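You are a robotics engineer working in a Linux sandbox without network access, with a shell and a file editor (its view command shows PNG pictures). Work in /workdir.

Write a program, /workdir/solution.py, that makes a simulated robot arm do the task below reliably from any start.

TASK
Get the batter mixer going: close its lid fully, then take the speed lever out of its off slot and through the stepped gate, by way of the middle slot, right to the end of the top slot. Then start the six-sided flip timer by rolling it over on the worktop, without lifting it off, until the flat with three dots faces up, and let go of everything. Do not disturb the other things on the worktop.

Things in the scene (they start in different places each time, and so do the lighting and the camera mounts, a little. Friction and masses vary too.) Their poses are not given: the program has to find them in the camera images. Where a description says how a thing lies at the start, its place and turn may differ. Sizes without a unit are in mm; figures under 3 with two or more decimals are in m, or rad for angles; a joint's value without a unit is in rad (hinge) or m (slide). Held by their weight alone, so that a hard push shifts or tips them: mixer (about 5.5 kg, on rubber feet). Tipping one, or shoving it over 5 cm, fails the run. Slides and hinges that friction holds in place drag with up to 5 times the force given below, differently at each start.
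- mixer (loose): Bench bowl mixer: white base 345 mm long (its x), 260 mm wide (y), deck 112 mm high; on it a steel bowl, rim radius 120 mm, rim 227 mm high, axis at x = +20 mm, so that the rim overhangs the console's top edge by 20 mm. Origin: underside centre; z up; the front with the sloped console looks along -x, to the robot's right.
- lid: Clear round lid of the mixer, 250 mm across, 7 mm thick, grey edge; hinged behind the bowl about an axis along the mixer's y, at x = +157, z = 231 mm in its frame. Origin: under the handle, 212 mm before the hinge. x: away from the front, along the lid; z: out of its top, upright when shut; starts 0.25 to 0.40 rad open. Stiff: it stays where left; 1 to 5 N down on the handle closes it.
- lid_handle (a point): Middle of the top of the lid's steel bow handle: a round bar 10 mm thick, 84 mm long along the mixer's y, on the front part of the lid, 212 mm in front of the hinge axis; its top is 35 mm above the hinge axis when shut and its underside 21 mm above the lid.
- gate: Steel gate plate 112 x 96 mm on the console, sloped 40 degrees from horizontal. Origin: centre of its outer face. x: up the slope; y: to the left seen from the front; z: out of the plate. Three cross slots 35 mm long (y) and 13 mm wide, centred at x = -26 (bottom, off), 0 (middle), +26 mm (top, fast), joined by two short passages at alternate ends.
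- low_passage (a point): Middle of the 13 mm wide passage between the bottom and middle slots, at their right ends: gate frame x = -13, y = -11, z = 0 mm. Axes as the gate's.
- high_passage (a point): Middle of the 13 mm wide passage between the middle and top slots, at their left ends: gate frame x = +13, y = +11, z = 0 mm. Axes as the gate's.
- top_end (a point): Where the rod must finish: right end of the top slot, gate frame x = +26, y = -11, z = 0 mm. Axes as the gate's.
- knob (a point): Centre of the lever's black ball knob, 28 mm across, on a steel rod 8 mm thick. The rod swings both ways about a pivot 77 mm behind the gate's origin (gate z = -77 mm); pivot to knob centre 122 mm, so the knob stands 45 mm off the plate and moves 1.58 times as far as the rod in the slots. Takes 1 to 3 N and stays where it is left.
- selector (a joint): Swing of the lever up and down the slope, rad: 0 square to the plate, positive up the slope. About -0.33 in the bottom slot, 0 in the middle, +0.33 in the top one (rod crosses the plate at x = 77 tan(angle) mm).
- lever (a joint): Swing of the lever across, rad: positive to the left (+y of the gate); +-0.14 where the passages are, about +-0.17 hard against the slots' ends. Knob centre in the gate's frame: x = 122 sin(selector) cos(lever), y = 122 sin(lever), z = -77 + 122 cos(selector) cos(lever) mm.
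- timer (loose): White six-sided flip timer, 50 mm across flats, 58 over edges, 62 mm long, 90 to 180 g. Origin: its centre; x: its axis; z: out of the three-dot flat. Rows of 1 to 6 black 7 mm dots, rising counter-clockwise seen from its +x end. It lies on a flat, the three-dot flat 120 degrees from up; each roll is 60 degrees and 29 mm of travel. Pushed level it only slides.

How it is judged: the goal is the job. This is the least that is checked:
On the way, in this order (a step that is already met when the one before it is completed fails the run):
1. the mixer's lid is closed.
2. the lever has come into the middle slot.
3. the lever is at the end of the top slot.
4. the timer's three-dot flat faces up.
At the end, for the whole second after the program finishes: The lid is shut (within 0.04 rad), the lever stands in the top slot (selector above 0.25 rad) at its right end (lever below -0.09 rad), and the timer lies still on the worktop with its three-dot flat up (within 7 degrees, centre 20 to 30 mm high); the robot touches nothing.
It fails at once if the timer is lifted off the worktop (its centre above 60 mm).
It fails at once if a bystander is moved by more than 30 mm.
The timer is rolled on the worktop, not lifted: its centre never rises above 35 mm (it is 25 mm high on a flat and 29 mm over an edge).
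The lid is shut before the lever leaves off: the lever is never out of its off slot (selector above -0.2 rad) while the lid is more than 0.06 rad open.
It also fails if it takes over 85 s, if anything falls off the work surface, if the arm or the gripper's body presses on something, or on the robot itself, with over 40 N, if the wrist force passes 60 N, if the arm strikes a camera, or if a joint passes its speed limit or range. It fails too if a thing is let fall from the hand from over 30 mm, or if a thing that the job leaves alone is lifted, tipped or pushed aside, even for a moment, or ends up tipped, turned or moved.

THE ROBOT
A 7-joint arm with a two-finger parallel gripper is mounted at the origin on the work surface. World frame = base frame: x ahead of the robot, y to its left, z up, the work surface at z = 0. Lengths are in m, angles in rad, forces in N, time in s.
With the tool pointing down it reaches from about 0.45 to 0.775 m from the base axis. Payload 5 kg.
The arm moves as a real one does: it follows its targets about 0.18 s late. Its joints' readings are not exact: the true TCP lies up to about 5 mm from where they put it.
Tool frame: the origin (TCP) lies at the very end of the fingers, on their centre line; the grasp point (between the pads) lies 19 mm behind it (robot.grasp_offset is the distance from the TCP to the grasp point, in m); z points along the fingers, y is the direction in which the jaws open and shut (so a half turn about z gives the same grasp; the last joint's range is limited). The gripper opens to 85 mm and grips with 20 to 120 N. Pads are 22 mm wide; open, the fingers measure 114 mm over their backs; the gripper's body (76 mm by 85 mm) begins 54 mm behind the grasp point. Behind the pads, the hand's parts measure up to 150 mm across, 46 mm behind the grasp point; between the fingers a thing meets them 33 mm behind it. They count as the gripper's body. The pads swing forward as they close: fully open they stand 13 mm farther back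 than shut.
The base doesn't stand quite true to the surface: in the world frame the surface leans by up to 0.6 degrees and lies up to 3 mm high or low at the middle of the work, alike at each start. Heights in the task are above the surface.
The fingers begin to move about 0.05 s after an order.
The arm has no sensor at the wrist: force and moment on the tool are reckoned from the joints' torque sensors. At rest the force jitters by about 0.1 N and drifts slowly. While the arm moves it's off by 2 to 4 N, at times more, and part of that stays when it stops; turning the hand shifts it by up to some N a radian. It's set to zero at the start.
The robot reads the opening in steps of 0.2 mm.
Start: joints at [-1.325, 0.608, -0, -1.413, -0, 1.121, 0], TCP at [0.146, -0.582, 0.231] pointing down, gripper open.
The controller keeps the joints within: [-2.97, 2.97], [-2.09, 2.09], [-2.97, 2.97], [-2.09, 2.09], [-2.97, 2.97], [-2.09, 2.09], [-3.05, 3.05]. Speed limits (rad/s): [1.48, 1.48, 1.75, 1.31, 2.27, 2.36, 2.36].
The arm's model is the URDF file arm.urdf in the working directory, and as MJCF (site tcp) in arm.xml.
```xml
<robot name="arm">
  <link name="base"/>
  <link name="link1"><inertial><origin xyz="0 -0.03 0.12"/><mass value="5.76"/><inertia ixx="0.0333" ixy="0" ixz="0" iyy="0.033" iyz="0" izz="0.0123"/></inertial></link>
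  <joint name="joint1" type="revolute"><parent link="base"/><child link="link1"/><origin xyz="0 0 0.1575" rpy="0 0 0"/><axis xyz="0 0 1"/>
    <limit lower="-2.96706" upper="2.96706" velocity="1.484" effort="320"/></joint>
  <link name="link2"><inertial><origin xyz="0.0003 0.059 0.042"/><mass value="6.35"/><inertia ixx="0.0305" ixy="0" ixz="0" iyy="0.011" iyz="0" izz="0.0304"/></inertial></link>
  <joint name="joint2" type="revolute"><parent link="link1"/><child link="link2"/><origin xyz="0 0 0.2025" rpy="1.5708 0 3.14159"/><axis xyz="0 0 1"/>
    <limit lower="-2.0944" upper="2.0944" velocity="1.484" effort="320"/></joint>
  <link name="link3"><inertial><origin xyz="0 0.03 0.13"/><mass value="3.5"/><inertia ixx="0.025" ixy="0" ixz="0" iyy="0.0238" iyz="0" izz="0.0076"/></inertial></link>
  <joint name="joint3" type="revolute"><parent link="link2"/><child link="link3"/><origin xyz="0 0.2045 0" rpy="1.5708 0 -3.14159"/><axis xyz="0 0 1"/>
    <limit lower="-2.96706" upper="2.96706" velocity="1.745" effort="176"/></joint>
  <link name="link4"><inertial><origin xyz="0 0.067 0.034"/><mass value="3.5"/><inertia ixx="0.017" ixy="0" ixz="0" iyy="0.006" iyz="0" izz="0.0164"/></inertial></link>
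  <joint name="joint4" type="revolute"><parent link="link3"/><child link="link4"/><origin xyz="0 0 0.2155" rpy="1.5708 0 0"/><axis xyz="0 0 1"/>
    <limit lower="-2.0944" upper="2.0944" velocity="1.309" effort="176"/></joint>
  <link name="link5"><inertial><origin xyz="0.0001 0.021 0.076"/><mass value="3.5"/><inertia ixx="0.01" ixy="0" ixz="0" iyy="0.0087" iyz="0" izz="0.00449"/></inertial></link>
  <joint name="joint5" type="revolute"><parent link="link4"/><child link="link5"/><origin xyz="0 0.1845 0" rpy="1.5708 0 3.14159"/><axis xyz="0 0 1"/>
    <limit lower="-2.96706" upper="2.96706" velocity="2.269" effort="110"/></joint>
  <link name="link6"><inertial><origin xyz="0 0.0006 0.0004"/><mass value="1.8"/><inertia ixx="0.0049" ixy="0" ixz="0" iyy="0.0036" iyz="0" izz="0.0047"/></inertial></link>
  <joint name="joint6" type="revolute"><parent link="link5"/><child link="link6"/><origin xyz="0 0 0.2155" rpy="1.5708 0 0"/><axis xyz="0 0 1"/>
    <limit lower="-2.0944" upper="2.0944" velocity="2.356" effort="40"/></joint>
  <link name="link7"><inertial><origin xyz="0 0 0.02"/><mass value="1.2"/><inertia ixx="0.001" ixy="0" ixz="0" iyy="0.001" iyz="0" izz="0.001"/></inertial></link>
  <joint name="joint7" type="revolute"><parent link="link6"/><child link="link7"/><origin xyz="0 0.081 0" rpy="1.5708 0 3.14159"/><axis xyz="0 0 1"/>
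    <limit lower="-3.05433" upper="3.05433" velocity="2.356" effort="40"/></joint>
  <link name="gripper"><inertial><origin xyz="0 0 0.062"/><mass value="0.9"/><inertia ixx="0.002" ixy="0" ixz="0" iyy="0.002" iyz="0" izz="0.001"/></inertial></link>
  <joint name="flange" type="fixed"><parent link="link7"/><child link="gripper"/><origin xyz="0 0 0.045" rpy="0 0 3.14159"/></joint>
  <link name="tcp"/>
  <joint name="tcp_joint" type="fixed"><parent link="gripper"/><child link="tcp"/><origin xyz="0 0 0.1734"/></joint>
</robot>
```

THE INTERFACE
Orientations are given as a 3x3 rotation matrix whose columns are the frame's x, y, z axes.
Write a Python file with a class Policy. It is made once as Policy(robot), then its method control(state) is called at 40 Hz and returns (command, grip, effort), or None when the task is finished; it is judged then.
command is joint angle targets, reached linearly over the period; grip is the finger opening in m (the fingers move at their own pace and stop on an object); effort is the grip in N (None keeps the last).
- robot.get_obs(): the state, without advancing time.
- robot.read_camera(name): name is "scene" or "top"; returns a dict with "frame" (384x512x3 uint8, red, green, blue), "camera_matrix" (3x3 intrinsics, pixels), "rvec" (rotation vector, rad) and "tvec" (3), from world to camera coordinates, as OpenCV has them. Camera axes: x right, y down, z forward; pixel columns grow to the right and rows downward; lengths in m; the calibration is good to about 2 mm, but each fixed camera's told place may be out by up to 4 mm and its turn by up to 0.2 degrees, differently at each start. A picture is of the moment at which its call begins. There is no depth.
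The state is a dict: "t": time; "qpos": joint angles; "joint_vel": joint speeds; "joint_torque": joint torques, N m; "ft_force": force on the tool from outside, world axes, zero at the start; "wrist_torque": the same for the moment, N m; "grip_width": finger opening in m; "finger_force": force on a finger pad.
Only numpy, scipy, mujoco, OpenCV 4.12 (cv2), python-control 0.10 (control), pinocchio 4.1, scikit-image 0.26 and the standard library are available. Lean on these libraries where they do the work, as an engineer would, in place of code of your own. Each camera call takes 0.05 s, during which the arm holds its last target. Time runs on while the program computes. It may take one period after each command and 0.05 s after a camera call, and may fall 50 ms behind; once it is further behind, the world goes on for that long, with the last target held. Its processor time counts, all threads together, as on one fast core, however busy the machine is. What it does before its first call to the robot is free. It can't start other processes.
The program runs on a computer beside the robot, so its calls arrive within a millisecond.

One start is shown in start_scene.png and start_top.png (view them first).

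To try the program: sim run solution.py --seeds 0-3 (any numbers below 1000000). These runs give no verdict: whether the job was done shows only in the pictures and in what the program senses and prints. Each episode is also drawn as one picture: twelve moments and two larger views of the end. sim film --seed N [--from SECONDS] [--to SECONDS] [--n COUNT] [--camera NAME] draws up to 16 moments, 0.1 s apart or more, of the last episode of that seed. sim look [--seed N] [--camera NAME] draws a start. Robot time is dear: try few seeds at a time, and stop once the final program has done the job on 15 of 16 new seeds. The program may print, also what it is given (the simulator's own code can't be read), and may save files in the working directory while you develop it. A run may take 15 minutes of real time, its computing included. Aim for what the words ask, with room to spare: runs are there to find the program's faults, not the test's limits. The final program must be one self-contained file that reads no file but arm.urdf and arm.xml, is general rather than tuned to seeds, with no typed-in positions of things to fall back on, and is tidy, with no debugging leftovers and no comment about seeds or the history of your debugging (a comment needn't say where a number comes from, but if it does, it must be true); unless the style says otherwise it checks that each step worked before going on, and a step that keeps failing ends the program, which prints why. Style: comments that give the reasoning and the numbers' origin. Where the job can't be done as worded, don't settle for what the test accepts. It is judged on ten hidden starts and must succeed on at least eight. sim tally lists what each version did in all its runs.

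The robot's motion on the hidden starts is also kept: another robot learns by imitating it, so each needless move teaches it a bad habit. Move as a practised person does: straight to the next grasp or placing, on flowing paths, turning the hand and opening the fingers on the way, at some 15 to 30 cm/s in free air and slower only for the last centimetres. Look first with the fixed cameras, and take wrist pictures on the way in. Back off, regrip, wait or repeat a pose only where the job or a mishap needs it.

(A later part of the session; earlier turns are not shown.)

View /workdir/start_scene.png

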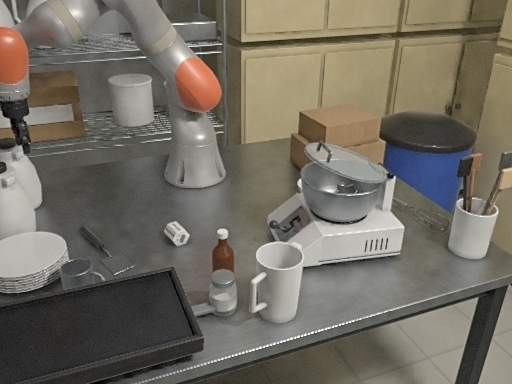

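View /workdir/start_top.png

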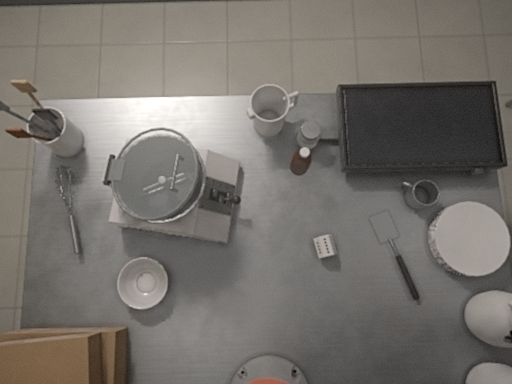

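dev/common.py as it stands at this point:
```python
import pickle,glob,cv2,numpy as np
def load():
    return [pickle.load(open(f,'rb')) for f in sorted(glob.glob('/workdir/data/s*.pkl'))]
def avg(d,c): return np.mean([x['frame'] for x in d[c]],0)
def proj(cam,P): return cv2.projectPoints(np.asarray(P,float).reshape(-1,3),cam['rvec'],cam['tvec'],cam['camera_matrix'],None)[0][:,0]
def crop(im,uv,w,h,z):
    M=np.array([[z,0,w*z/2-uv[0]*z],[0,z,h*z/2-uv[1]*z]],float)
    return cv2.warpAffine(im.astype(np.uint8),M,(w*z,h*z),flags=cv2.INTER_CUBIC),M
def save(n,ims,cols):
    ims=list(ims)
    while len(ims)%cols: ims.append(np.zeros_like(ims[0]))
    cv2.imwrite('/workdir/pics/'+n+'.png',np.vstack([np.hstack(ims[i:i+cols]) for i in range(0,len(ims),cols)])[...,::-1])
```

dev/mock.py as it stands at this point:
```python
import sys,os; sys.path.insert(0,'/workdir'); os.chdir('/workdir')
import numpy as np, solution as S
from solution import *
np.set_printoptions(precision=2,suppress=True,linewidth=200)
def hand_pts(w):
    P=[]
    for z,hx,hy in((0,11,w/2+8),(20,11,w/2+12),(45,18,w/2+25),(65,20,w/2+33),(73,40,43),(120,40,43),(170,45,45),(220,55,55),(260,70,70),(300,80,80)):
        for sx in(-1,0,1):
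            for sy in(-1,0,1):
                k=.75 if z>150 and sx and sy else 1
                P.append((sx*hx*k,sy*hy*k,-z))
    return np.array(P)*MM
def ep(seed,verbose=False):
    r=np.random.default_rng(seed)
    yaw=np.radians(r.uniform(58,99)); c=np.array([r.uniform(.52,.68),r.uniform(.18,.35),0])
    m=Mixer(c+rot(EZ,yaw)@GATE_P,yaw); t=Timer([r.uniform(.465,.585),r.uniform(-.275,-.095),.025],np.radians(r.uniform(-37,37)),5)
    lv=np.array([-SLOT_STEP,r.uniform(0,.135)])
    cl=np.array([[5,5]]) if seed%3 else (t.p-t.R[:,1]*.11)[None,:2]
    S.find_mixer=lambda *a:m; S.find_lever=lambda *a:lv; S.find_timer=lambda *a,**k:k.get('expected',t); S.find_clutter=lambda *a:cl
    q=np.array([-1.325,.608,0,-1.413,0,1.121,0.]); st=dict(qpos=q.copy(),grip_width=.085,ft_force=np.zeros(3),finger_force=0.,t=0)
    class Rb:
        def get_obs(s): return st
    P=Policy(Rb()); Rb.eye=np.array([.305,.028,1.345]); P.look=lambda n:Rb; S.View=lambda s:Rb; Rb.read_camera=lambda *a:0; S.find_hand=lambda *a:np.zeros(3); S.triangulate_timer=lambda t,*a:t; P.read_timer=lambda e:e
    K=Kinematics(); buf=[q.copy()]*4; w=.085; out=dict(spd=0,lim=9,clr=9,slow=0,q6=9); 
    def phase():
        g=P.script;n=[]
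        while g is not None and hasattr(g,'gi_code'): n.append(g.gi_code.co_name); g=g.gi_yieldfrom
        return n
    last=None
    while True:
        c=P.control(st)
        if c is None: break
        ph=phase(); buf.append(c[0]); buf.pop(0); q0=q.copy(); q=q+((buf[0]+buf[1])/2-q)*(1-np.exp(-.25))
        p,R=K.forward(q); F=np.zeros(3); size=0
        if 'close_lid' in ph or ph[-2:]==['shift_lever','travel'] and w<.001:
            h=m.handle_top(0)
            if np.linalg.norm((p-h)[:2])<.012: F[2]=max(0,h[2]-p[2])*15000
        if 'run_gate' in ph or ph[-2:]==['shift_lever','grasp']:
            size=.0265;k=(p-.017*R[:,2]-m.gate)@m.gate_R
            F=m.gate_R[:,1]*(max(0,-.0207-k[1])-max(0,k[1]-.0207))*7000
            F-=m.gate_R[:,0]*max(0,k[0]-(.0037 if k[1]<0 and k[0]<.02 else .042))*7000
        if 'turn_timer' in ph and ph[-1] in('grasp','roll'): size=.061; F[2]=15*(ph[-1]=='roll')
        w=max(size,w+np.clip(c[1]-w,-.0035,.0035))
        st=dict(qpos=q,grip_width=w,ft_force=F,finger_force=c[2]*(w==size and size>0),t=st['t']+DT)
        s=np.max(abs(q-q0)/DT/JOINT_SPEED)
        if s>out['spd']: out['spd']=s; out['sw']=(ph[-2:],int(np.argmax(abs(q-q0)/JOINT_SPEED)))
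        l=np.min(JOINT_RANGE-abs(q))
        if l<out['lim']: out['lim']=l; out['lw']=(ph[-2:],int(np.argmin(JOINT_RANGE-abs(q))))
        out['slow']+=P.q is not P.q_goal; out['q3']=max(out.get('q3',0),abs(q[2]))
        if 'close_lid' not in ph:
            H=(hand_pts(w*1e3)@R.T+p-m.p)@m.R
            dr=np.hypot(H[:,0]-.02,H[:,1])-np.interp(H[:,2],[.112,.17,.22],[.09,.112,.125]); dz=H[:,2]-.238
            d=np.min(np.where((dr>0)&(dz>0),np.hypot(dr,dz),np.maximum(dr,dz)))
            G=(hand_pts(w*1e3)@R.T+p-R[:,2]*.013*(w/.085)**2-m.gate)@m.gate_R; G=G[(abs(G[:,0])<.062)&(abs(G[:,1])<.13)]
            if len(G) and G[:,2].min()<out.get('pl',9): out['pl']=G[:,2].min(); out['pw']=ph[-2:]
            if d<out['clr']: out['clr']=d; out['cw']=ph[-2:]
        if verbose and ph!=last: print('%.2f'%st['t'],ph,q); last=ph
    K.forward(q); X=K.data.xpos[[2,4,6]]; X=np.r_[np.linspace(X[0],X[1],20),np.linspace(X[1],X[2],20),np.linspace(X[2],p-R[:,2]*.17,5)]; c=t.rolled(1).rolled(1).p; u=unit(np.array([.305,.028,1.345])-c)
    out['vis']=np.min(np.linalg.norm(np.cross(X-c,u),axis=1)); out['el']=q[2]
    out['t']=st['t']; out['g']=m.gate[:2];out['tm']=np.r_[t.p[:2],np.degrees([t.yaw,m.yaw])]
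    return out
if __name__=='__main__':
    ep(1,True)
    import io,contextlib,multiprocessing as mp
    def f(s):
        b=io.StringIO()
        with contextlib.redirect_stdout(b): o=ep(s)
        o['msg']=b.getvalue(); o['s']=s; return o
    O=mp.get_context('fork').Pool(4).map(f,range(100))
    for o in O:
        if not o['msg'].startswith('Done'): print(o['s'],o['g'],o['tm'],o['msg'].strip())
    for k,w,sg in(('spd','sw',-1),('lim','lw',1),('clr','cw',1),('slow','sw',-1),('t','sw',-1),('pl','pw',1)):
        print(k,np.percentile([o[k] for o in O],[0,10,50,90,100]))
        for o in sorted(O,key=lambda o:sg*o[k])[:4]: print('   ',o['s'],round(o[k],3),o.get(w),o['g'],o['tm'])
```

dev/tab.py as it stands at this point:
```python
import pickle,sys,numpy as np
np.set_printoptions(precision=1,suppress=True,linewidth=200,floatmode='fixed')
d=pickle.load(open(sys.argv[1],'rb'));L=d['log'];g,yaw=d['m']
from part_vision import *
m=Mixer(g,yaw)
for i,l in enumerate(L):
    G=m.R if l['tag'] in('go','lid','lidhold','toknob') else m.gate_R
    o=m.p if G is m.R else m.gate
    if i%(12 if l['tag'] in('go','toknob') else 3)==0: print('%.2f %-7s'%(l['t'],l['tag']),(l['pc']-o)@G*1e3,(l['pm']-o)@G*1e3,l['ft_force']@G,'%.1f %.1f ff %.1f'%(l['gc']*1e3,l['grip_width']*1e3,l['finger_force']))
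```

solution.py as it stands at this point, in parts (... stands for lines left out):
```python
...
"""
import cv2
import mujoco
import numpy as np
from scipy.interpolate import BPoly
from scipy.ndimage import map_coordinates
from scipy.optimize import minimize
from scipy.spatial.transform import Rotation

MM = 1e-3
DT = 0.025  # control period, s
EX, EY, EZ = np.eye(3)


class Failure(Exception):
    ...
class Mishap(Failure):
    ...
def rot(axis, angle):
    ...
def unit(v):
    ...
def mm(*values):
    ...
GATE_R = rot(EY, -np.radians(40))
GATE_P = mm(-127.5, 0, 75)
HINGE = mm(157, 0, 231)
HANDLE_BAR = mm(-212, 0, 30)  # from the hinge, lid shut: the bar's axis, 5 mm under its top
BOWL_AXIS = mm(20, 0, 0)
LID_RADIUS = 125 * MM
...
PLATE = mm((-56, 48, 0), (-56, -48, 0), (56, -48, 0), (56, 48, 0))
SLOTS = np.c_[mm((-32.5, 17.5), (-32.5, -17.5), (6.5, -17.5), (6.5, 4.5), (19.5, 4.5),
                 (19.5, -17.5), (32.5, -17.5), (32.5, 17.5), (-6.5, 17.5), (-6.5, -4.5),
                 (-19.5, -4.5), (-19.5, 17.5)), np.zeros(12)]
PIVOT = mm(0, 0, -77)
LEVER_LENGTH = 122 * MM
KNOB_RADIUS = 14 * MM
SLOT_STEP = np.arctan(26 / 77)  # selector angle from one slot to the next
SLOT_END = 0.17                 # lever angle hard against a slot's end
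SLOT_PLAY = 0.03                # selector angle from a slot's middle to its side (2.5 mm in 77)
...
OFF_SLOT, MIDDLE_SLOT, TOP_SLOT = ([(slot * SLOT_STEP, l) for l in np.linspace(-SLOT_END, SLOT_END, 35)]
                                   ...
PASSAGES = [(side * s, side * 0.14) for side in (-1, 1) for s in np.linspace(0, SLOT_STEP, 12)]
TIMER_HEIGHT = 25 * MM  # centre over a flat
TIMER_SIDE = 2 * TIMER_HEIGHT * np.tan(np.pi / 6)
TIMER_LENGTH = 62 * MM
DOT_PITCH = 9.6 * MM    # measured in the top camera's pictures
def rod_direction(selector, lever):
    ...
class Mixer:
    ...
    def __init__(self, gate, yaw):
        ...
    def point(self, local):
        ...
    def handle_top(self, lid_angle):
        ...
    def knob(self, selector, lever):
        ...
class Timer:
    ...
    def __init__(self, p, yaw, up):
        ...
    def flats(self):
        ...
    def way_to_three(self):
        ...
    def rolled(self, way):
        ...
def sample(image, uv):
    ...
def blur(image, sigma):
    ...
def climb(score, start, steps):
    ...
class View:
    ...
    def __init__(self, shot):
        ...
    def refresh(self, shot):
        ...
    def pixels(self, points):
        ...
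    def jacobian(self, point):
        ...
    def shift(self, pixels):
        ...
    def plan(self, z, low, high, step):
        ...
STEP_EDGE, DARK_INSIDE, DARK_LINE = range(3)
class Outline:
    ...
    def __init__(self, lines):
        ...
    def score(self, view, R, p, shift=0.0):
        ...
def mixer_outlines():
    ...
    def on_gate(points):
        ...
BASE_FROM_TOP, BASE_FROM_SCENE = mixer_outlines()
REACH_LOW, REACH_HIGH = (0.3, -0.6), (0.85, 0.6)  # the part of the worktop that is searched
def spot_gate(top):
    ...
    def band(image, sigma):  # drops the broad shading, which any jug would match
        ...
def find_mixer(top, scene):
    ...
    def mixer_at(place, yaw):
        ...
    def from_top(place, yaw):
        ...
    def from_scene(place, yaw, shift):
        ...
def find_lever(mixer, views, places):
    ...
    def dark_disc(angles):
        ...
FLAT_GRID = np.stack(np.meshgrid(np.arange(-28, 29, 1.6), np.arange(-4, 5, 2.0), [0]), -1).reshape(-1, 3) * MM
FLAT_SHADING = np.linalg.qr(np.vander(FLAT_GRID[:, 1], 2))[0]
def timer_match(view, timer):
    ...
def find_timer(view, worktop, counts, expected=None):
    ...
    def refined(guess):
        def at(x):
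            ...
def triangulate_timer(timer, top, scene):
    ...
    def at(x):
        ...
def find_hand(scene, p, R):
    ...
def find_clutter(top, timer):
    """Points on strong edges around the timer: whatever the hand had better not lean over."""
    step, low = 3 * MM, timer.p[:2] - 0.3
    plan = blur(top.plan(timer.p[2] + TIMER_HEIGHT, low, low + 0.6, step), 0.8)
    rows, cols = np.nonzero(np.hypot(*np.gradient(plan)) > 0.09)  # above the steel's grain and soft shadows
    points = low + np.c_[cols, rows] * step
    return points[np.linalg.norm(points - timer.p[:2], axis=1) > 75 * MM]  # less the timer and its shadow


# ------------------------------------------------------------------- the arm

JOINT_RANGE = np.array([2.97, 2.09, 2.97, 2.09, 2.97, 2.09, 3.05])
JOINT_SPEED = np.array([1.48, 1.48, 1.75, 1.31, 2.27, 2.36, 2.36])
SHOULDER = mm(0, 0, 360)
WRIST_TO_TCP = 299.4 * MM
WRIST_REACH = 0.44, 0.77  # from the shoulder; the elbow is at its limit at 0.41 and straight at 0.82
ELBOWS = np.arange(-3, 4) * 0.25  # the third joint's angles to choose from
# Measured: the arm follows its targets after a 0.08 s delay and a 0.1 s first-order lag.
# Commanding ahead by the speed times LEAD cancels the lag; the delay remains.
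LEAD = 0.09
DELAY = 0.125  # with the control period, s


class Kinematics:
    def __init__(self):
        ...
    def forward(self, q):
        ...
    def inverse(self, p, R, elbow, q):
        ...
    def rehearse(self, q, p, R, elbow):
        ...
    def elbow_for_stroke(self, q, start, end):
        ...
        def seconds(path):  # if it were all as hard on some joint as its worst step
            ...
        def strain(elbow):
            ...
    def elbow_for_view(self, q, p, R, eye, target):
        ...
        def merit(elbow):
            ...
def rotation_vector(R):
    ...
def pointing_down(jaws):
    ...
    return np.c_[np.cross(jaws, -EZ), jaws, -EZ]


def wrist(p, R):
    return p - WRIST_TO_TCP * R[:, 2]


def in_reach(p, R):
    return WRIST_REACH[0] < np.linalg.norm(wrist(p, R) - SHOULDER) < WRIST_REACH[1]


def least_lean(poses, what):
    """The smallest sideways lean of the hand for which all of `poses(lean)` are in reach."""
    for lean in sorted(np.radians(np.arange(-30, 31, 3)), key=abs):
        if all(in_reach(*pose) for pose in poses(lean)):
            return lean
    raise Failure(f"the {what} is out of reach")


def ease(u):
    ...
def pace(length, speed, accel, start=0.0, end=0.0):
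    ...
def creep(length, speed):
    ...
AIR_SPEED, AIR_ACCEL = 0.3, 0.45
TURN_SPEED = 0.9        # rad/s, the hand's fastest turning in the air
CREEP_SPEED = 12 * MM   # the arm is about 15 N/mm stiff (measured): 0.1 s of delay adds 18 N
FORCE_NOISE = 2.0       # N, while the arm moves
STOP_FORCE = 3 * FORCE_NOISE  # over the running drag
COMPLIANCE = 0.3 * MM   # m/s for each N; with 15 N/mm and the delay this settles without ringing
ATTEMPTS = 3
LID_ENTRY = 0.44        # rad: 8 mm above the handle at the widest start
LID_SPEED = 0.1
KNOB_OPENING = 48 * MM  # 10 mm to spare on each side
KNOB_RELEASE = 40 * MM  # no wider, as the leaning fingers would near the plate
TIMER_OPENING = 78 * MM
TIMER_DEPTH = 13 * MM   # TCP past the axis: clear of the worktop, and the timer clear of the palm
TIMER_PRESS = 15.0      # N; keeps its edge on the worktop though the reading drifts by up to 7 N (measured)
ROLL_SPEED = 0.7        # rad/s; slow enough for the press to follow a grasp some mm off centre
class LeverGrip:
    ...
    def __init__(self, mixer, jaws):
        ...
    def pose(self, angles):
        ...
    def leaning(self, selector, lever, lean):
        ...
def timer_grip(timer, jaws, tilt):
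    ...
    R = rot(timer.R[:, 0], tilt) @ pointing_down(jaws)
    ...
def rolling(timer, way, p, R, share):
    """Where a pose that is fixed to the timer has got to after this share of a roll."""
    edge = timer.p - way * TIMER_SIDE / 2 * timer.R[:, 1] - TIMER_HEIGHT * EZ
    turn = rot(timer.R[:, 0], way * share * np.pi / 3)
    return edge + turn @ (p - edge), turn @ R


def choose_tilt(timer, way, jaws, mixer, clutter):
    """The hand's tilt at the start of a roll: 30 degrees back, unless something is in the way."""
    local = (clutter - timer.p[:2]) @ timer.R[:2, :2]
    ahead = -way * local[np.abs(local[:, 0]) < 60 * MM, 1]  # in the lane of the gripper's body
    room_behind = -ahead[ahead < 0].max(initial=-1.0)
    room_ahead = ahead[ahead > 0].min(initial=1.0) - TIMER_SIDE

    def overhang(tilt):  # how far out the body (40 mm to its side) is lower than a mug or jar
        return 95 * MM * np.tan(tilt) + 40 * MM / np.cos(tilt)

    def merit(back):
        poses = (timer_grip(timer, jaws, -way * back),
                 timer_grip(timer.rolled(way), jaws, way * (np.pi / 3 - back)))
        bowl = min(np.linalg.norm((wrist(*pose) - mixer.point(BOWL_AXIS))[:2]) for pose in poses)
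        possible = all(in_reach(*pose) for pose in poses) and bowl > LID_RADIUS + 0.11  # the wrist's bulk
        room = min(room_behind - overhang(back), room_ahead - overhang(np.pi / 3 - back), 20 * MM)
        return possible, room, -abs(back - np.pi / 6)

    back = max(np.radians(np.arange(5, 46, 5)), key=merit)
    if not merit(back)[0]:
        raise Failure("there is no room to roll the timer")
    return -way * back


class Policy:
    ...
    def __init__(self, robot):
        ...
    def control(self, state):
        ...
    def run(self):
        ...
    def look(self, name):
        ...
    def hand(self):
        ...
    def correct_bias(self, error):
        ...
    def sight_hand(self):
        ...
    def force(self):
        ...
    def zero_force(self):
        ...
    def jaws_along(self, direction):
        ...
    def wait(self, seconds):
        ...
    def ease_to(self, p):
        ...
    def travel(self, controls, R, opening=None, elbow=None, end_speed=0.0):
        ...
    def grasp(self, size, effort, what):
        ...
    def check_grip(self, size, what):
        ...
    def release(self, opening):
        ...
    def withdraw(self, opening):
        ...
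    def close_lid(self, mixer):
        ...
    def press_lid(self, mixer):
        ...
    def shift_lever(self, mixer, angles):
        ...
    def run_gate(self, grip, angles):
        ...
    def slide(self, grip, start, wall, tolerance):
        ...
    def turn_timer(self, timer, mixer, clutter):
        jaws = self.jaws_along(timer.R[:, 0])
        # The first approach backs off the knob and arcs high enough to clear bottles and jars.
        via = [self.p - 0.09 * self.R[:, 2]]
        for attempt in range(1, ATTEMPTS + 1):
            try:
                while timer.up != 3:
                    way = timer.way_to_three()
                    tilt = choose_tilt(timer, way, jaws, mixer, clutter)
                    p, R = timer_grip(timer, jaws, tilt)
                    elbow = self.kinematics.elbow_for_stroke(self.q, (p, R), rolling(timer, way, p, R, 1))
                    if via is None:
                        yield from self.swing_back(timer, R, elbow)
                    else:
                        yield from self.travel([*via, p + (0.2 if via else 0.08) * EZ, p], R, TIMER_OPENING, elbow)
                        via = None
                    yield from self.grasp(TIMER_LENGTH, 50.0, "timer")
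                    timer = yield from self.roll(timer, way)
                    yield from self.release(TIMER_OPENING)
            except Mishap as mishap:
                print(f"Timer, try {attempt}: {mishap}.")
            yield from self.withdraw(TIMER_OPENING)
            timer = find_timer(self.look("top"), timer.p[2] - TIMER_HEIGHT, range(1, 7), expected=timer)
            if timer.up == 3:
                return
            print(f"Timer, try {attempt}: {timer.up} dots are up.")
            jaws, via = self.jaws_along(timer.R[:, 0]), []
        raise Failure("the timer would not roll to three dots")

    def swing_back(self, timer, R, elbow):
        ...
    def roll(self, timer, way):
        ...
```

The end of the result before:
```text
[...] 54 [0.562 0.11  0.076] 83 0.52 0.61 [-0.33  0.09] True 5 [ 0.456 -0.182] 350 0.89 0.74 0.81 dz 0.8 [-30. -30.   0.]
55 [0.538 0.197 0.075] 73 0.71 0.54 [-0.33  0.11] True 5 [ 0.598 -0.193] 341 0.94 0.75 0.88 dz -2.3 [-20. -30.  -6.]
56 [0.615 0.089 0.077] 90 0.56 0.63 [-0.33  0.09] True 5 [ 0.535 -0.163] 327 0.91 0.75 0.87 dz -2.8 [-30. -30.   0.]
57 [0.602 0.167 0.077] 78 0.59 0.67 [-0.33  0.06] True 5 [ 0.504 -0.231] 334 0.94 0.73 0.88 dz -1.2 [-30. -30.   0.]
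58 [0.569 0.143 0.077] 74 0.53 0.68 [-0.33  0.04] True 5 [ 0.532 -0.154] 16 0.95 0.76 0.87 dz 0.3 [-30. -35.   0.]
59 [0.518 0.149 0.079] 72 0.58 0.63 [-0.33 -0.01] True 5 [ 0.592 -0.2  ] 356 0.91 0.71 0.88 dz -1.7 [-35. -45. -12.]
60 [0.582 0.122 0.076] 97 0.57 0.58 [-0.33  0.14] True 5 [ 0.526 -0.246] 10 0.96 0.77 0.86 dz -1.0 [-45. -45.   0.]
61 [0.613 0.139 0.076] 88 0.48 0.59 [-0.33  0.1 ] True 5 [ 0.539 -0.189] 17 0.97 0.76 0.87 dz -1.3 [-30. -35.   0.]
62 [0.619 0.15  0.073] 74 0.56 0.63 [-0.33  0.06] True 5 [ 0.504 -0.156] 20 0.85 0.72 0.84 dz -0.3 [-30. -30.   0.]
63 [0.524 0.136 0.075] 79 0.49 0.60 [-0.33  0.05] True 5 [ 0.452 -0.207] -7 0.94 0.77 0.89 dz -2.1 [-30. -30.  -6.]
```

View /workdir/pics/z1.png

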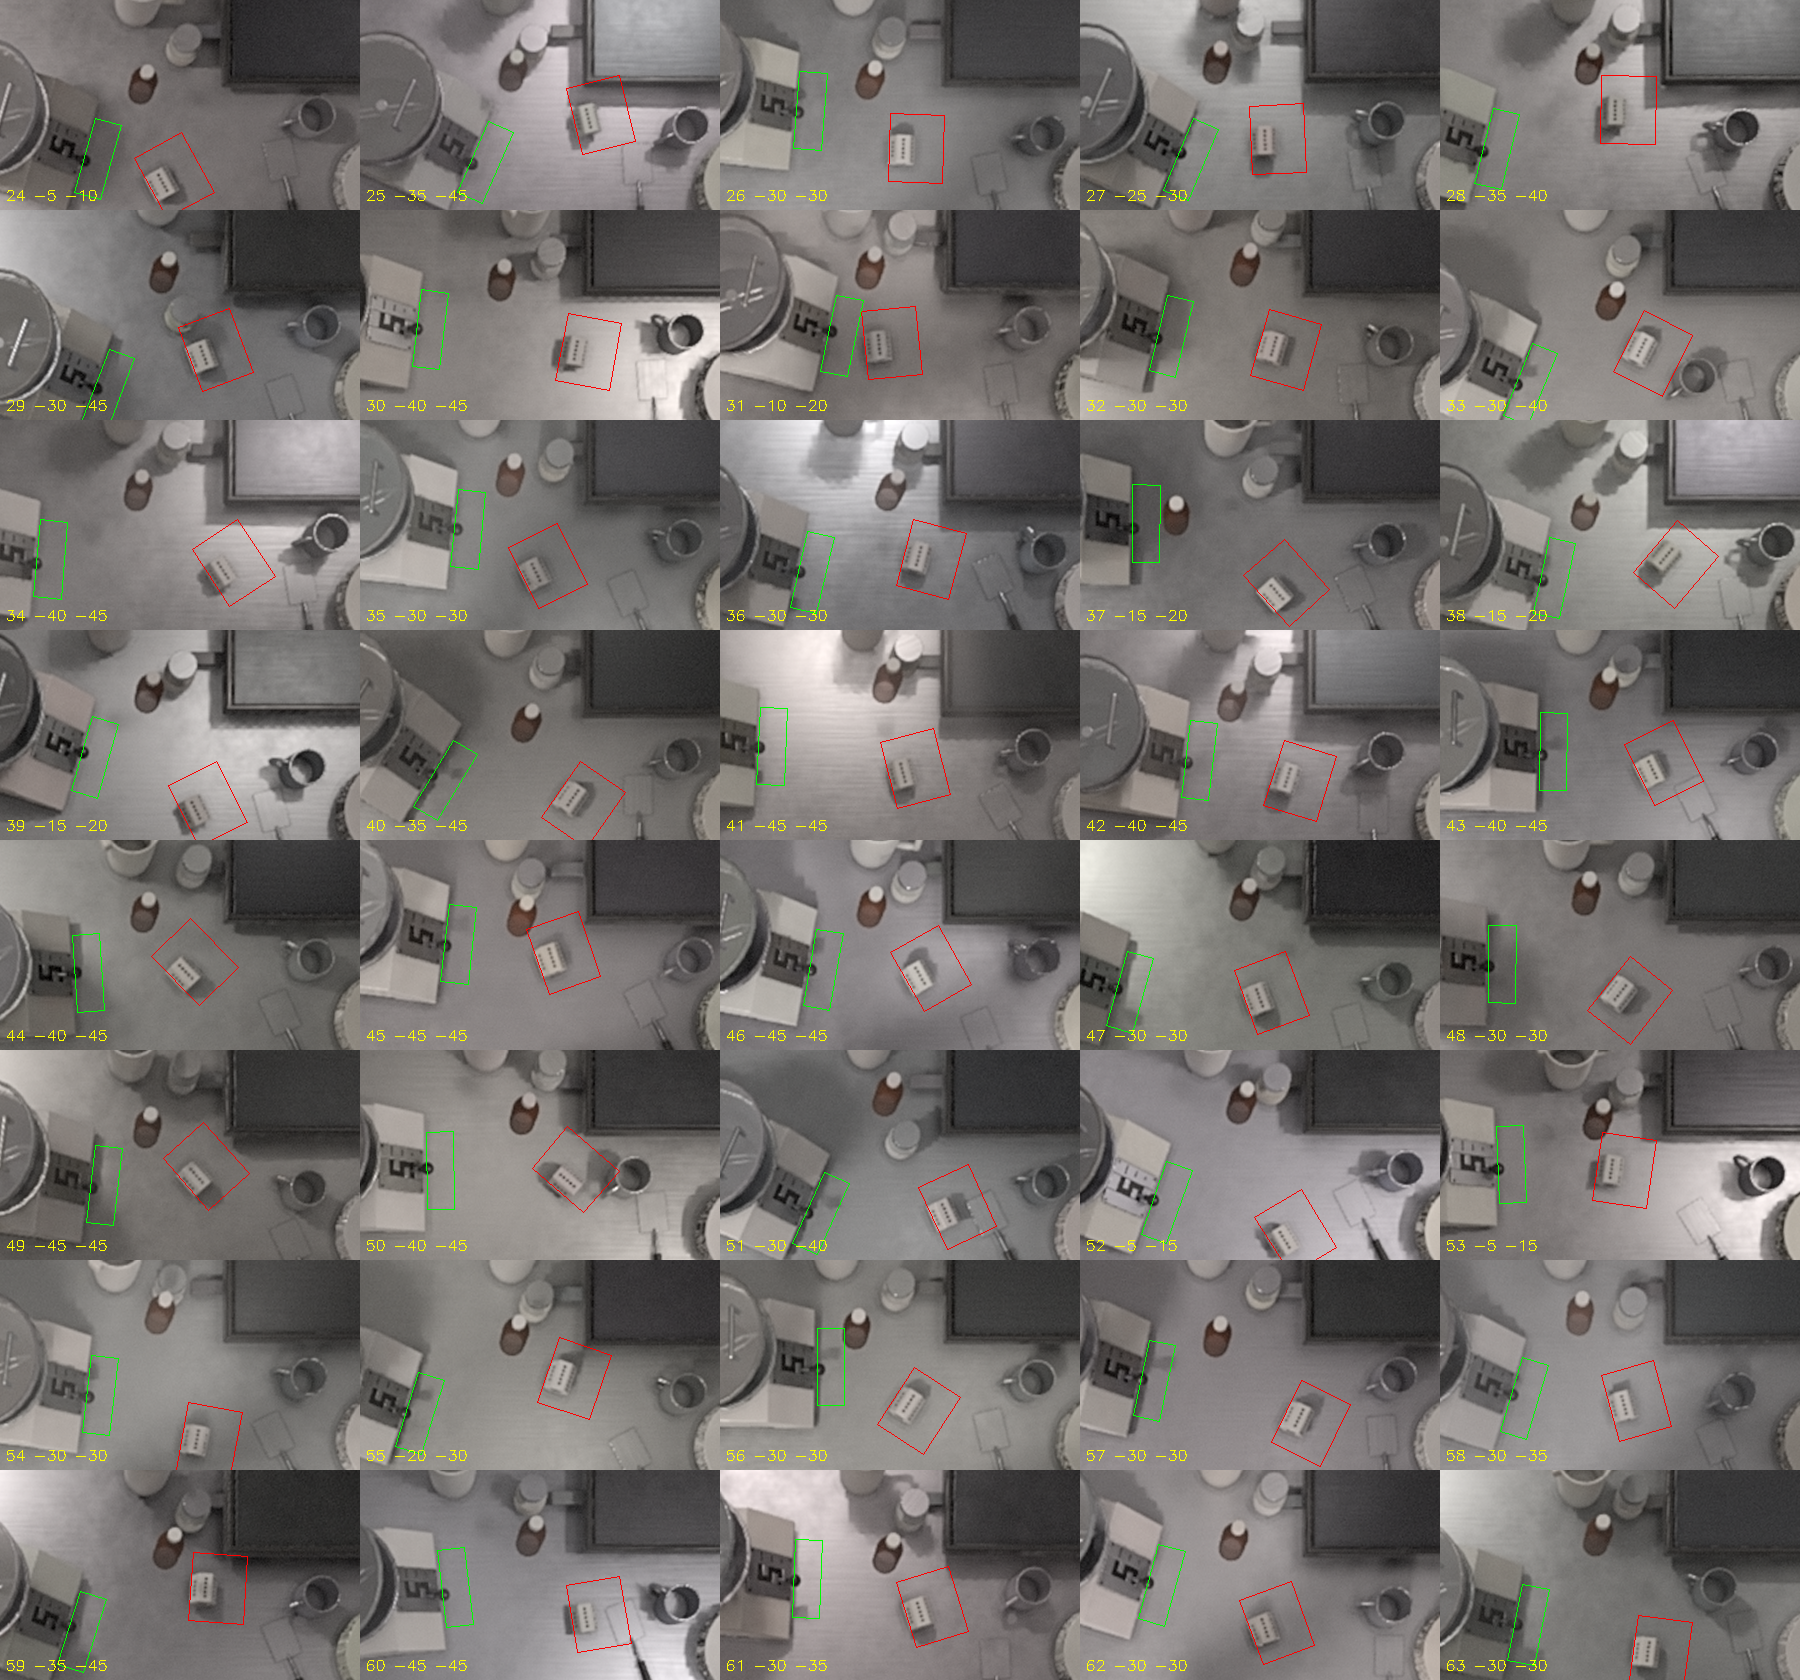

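```bash
cd /workdir; python - <<'E'
s=open('solution.py').read()
def rep(a,b):
    global s
    assert s.count(a)==1,a
    s=s.replace(a,b)
def between(a,b,new):
    global s
    i=s.index(a); j=s.index(b,i) if b else len(s)
    s=s[:i]+new+s[j:]
rep("from scipy.spatial.transform","from scipy.spatial import KDTree\nfrom scipy.spatial.transform")
rep('''    return points[np.linalg.norm(points - timer.p[:2], axis=1) > 75 * MM]  # less the timer and its shadow
''','''    return KDTree(points[np.linalg.norm(points - timer.p[:2], axis=1) > 65 * MM])  # less the timer and its shadow
''')
rep('''def in_reach(p, R):
    return WRIST_REACH[0] < np.linalg.norm(wrist(p, R) - SHOULDER) < WRIST_REACH[1]
''','''def overreach(poses):
    """How far the worst of these poses puts the wrist outside its comfortable reach."""
    spans = [np.linalg.norm(wrist(*pose) - SHOULDER) for pose in poses]
    return max(WRIST_REACH[0] - min(spans), max(spans) - WRIST_REACH[1], 0)
''')
between("    for lean in sorted(","def ease",'''    lean = min(np.radians(np.arange(-30, 31, 3)), key=lambda lean: (overreach(poses(lean)), abs(lean)))
    if overreach(poses(lean)) > REACH_SPARE:
        raise Failure(f"the {what} is out of reach")
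    return lean


''')
rep("for which all of `poses(lean)` are in reach","that brings all of `poses(lean)` within reach")
rep("ELBOWS = np","REACH_SPARE = 20 * MM     # beyond that, if there is no other way\nELBOWS = np")
rep('''# Measured: the arm follows''','''# The open hand's outermost points in the tool frame: fingertips, knuckles, body and flange.
HAND_CORNERS = np.array([mm(i * x, j * y, -z) for i in (-1, 1) for j in (-1, 1) for x, y, z in
                         ((11, 53, 10), (14, 73, 65), (14, 62, 100), (38, 25, 75), (38, 25, 120),
                          (42, 25, 170), (50, 30, 210))])
# Measured: the arm follows''')
between("def choose_tilt","class Policy",'''def choose_tilt(timer, way, jaws, mixer, clutter):
    """The hand's tilt at the start of a roll: 30 degrees back, unless something is in the way."""
    def cost(back):
        start = timer_grip(timer, jaws, -way * back)
        poses = [rolling(timer, way, *start, share) for share in np.linspace(0, 1, 7)]
        bowl = min(np.linalg.norm((wrist(*pose) - mixer.point(BOWL_AXIS))[:2]) for pose in poses)
        cramped = max(overreach(poses), LID_RADIUS + 0.11 - bowl)  # the wrist is up to 0.09 in radius
        corners = np.vstack([p + HAND_CORNERS @ R.T for p, R in poses])
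        gaps = clutter.query(corners[corners[:, 2] < 0.14, :2])[0]  # those lower than a bottle
        crowding = np.sum(np.maximum(1 - gaps / (30 * MM), 0) ** 2)
        return cramped, crowding + abs(back - np.pi / 6)

    back = min(np.radians(np.arange(0, 46, 5)), key=cost)
    if cost(back)[0] > REACH_SPARE:
        raise Failure("there is no room to roll the timer")
    return -way * back


''')
rep('''        # The first approach backs off the knob and arcs high enough to clear bottles and jars.
        via = [self.p - 0.09 * self.R[:, 2]]
''','''        # The first approach backs off the knob and arcs some 0.2 m high, over bottles and jars.
        via, rolling_on = [self.p - 0.13 * self.R[:, 2], timer.p + 0.26 * EZ], False
''')
rep("                    if via is None:\n","                    if rolling_on:\n")
rep('''[*via, p + (0.2 if via else 0.08) * EZ, p], R, TIMER_OPENING, elbow)
                        via = None
''','''[*via, p + 0.1 * EZ, p], R, TIMER_OPENING, elbow)
                        rolling_on = True
''')
rep("jaws, via = self.jaws_along(timer.R[:, 0]), []","jaws, via, rolling_on = self.jaws_along(timer.R[:, 0]), [], False")
open('solution.py','w').write(s)

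s=open('dev/mock.py').read()
s=s.replace("    S.find_mixer=lambda","    cl=KDTree(cl); bot=None\n    if seed>=1000: m,t,lv,cl,bot=LAY[seed-1000]\n    S.find_mixer=lambda")
s=s.replace("r.uniform(.465,.585)","r.uniform(.43,.61)").replace("r.uniform(-37,37)","r.uniform(-45,50)")
s=s.replace("        if 'close_lid' not in ph:\n","""        if bot is not None:
            H=dense(w)@R.T+p; dr=np.linalg.norm(H[:,:2]-bot,axis=1)-np.interp(H[:,2],[.095,.12],[.026,.013]); dz=H[:,2]-.148
            d=np.min(np.where((dr>0)&(dz>0),np.hypot(dr,dz),np.maximum(dr,dz)))
            if d<out.get('bot',9): out['bot']=d; out['bw']=ph[-2:]
        if 'close_lid' not in ph:\n""")
s=s.replace("def ep(","""import pickle
LAY=pickle.load(open('dev/lay.pkl','rb'))
def dense(w):
    w=w*500; Z=np.arange(0,300,6.); hy=np.interp(Z,[0,35,45,65,100,115,170,300],[w+7,w+8,w+15,48+w*.64,62,43,43,75]); hx=np.interp(Z,[0,40,45,95,105,170,180,300],[11,11,14,20,38,38,48,75])
    P=[]
    for z,x,y in zip(Z,hx,hy):
        if z<105: P+=[(i*min(x,14),j*y,-z) for i in(-1,0,1) for j in(-1,1)]
        if z>=73: a=np.arange(12)*np.pi/6; P+=list(np.c_[max(x,38)*np.cos(a),max(x,43)*np.sin(a),-z+0*a])
    return np.array(P)*MM
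def ep(""")
s=s.replace("    ep(1,True)\n","").replace("range(100))","range(1000,1064) if sys.argv[1:] else range(120))").replace("('pl','pw',1)):","('pl','pw',1))+(('bot','bw',1),)*len(sys.argv[1:]):").replace("[:4]:","[:(9 if k=='bot' else 3)]:")
open('dev/mock.py','w').write(s)
E
cat > dev/lay.py <<'E'
import sys,os; sys.path.insert(0,'/workdir'); os.chdir('/workdir')
from common import *
from solution import *
L=[]
for i,d in enumerate(load()):
    top,sc=View(d['top'][0]),View(d['scene'][0]); m=find_mixer(top,sc); lv=find_lever(m,(top,sc),OFF_SLOT)
    t=triangulate_timer(find_timer(top,m.p[2],(1,5)),top,sc); c=find_clutter(top,t)
    st=.002;A=np.array([[st,0,.5],[0,st,-.3],[0,0,.055],[0,0,1]])
    im=cv2.warpPerspective(d['top'][0]['frame'],top.P@A,(170,200),flags=cv2.INTER_LINEAR|cv2.WARP_INVERSE_MAP).astype(float)
    y,x=np.nonzero(cv2.blur(im[...,0]/(im[...,1]+3),(3,3))>1.25); bot=np.array([.5+np.median(x)*st,-.3+np.median(y)*st])
    L.append((m,t,lv,c,bot)); print(i,np.degrees([choose_tilt(x,1,t.R[:,0],m,c) for x in(t,t.rolled(1))]).round(),bot.round(2),end='; ')
pickle.dump(L,open('dev/lay.pkl','wb'))
E
cd dev; python lay.py; echo; OMP_NUM_THREADS=1 python mock.py real;  OMP_NUM_THREADS=1 python mock.py
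```

```text
0 [-20. -30.] [ 0.69 -0.07]; 1 [-15. -25.] [ 0.69 -0.14]; 2 [-35. -45.] [ 0.7  -0.07]; 3 [-35.  -0.] [ 0.7  -0.09]; 4 [-45. -45.] [ 0.67 -0.08]; 5 [-30. -35.] [ 0.68 -0.07]; 6 [-30. -30.] [ 0.76 -0.15]; 7 [-30. -30.] [ 0.69 -0.16]; 8 [-35. -45.] [ 0.71 -0.15]; 9 [-35. -35.] [ 0.66 -0.1 ]; 10 [-30. -30.] [ 0.72 -0.09]; 11 [-30. -30.] [ 0.67 -0.08]; 12 [-25. -30.] [ 0.7  -0.07]; 13 [-30. -30.] [nan nan]; 14 [-35. -45.] [ 0.69 -0.12]; 15 [-45. -45.] [nan nan]; 16 [-30. -30.] [ 0.69 -0.15]; 17 [-35. -35.] [ 0.69 -0.14]; 18 [-30. -30.] [ 0.74 -0.1 ]; 19 [-25. -30.] [ 0.67 -0.11]; 20 [-35. -45.] [ 0.67 -0.12]; 21 [-35. -25.] [nan nan]; 22 [-45. -45.] [ 0.69 -0.05]; 23 [-0. -0.] [ 0.66 -0.12]; 24 [ -5. -10.] [ 0.67 -0.05]; 25 [-45. -40.] [nan nan]; 26 [-30. -30.] [ 0.68 -0.09]; 27 [-20. -30.] [ 0.72 -0.05]; 28 [-30. -45.] [ 0.71 -0.09]; 29 [-10. -30.] [ 0.72 -0.11]; 30 [-35. -45.] [ 0.7  -0.08]; 31 [-15. -20.] [ 0.73 -0.08]; 32 [-30. -30.] [ 0.73 -0.11]; 33 [-30. -40.] [ 0.65 -0.12]; 34 [-40. -45.] [nan nan]; 35 [-30. -30.] [ 0.73 -0.09]; 36 [-45. -35.] [nan nan]; 37 [-15. -20.] [0.64 0.05]; 38 [ -0. -10.] [nan nan]; 39 [-15. -20.] [ 0.72 -0.09]; 40 [-35. -40.] [ 0.65 -0.11]; 41 [-25. -35.] [nan nan]; 42 [ -0. -20.] [nan nan]; 43 [-30. -35.] [ 0.72 -0.11]; 44 [-35. -45.] [ 0.7  -0.05]; 45 [-20. -35.] [ 0.68 -0.1 ]; 46 [-35. -45.] [ 0.7  -0.08]; 47 [-45. -10.] [ 0.73 -0.1 ]; 48 [-30. -30.] [ 0.74 -0.07]; 49 [-45. -45.] [nan nan]; 50 [-40. -45.] [ 0.71 -0.12]; 51 [-30. -35.] [ 0.76 -0.12]; 52 [ -5. -15.] [ 0.74 -0.11]; 53 [ -5. -30.] [ 0.7 -0.1]; 54 [-30. -30.] [nan nan]; 55 [-20. -20.] [ 0.7  -0.08]; 56 [-30. -30.] [ 0.71 -0.04]; 57 [-30. -30.] [ 0.68 -0.05]; 58 [-30. -30.] [nan nan]; 59 [-30. -40.] [ 0.68 -0.12]; 60 [-45. -45.] [nan nan]; 61 [-45. -45.] [ 0.68 -0.11]; 62 [-30. -30.] [ 0.7 -0.1]; 63 [-30. -30.] [ 0.72 -0.08]; 
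spd [0.57 0.61 0.71 0.79 0.8 ]
    1047 0.797 (['run_gate', 'slide'], 4) [0.54 0.22] [ 0.5  -0.14 20.33 74.26]
    1049 0.796 (['turn_timer', 'travel'], 4) [0.56 0.1 ] [ 0.57 -0.18 41.42 83.03]
    1034 0.795 (['turn_timer', 'swing_back'], 4) [0.55 0.22] [ 0.52 -0.24 33.41 85.18]
lim [0.05 0.08 0.11 0.33 0.44]
    1034 0.046 (['turn_timer', 'travel'], 3) [0.55 0.22] [ 0.52 -0.24 33.41 85.18]
    1050 0.068 (['turn_timer', 'travel'], 3) [0.58 0.16] [ 0.56 -0.2  49.13 90.61]
    1039 0.071 (['turn_timer', 'travel'], 3) [0.59 0.12] [ 0.45 -0.18 26.48 74.22]
clr [0.02 0.02 0.02 0.02 0.02]
    1018 0.015 ['run_gate', 'slide'] [0.48 0.12] [  0.56  -0.22 336.59  61.31]
    1011 0.016 ['run_gate', 'slide'] [0.49 0.2 ] [  0.51  -0.16 337.33  73.14]
    1002 0.016 ['run_gate', 'slide'] [0.49 0.07] [  0.47  -0.2  357.89  66.66]
slow [ 0.  0.  0.  7. 30.]
    1050 30 (['turn_timer', 'swing_back'], 3) [0.58 0.16] [ 0.56 -0.2  49.13 90.61]
    1044 17 (['turn_timer', 'swing_back'], 4) [0.55 0.14] [ 0.56 -0.16 44.25 94.  ]
    1045 14 (['turn_timer', 'swing_back'], 4) [0.63 0.11] [ 0.59 -0.17 19.22 83.44]
t [24.35 24.96 25.35 25.89 26.72]
    1000 26.725 (['turn_timer', 'swing_back'], 4) [0.53 0.17] [ 0.5  -0.14 33.88 65.94]
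    1050 26.4 (['turn_timer', 'swing_back'], 3) [0.58 0.16] [ 0.56 -0.2  49.13 90.61]
    1034 26.25 (['turn_timer', 'swing_back'], 4) [0.55 0.22] [ 0.52 -0.24 33.41 85.18]
pl [0.01 0.01 0.02 0.02 0.02]
    1018 0.007 ['turn_timer', 'travel'] [0.48 0.12] [  0.56  -0.22 336.59  61.31]
    1011 0.01 ['turn_timer', 'travel'] [0.49 0.2 ] [  0.51  -0.16 337.33  73.14]
    1002 0.01 ['turn_timer', 'travel'] [0.49 0.07] [  0.47  -0.2  357.89  66.66]
spd [0.55 0.6  0.72 0.79 0.8 ]
    66 0.799 (['turn_timer', 'travel'], 4) [0.64 0.07] [ 0.54 -0.19 35.66 95.87]
    11 0.799 (['turn_timer', 'swing_back'], 3) [0.54 0.17] [ 0.44 -0.25 43.18 63.27]
    42 0.798 (['turn_timer', 'travel'], 4) [0.59 0.2 ] [ 0.56 -0.26 47.68 89.73]
lim [0.01 0.08 0.14 0.35 0.49]
    13 0.01 (['turn_timer', 'roll'], 4) [0.66 0.19] [ 0.48 -0.26 44.91 93.46]
    21 0.011 (['withdraw', 'wait'], 5) [0.62 0.17] [ 0.45 -0.16 48.18 90.03]
    52 0.012 (['withdraw', 'wait'], 5) [0.6  0.14] [ 0.43 -0.18 46.99 83.25]
clr [0.02 0.02 0.02 0.02 0.02]
    25 0.015 ['run_gate', 'slide'] [0.47 0.1 ] [  0.5   -0.27 -26.66  64.59]
    113 0.015 ['run_gate', 'slide'] [0.48 0.09] [ 0.54 -0.19 49.89 60.89]
    44 0.015 ['run_gate', 'slide'] [0.5  0.14] [ 0.6  -0.25 36.44 63.03]
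slow [  0.    0.    0.   12.4 129. ]
    13 129 (['turn_timer', 'roll'], 4) [0.66 0.19] [ 0.48 -0.26 44.91 93.46]
    113 98 (['turn_timer', 'swing_back'], 3) [0.48 0.09] [ 0.54 -0.19 49.89 60.89]
    82 59 (['turn_timer', 'roll'], 4) [0.68 0.09] [ 0.61 -0.2  44.21 98.9 ]
t [24.6  24.82 25.31 26.13 29.52]
    13 29.525 (['turn_timer', 'roll'], 4) [0.66 0.19] [ 0.48 -0.26 44.91 93.46]
    113 28.425 (['turn_timer', 'swing_back'], 3) [0.48 0.09] [ 0.54 -0.19 49.89 60.89]
    42 26.975 (['turn_timer', 'travel'], 4) [0.59 0.2 ] [ 0.56 -0.26 47.68 89.73]
pl [0.01 0.01 0.02 0.02 0.02]
    25 0.007 ['turn_timer', 'travel'] [0.47 0.1 ] [  0.5   -0.27 -26.66  64.59]
    113 0.008 ['turn_timer', 'travel'] [0.48 0.09] [ 0.54 -0.19 49.89 60.89]
    44 0.009 ['turn_timer', 'travel'] [0.5  0.14] [ 0.6  -0.25 36.44 63.03]
numpy/_core/fromnumeric.py:3860: RuntimeWarning: Mean of empty slice.
  return _methods._mean(a, axis=axis, dtype=dtype,
numpy/_core/_methods.py:144: RuntimeWarning: invalid value encountered in scalar divide
  ret = ret.dtype.type(ret / rcount)
Traceback (most recent call last):
  File "/workdir/dev/mock.py", line 87, in <module>
    print(k,np.percentile([o[k] for o in O],[0,10,50,90,100]))
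                           ~^^^
KeyError: 'bot'
```

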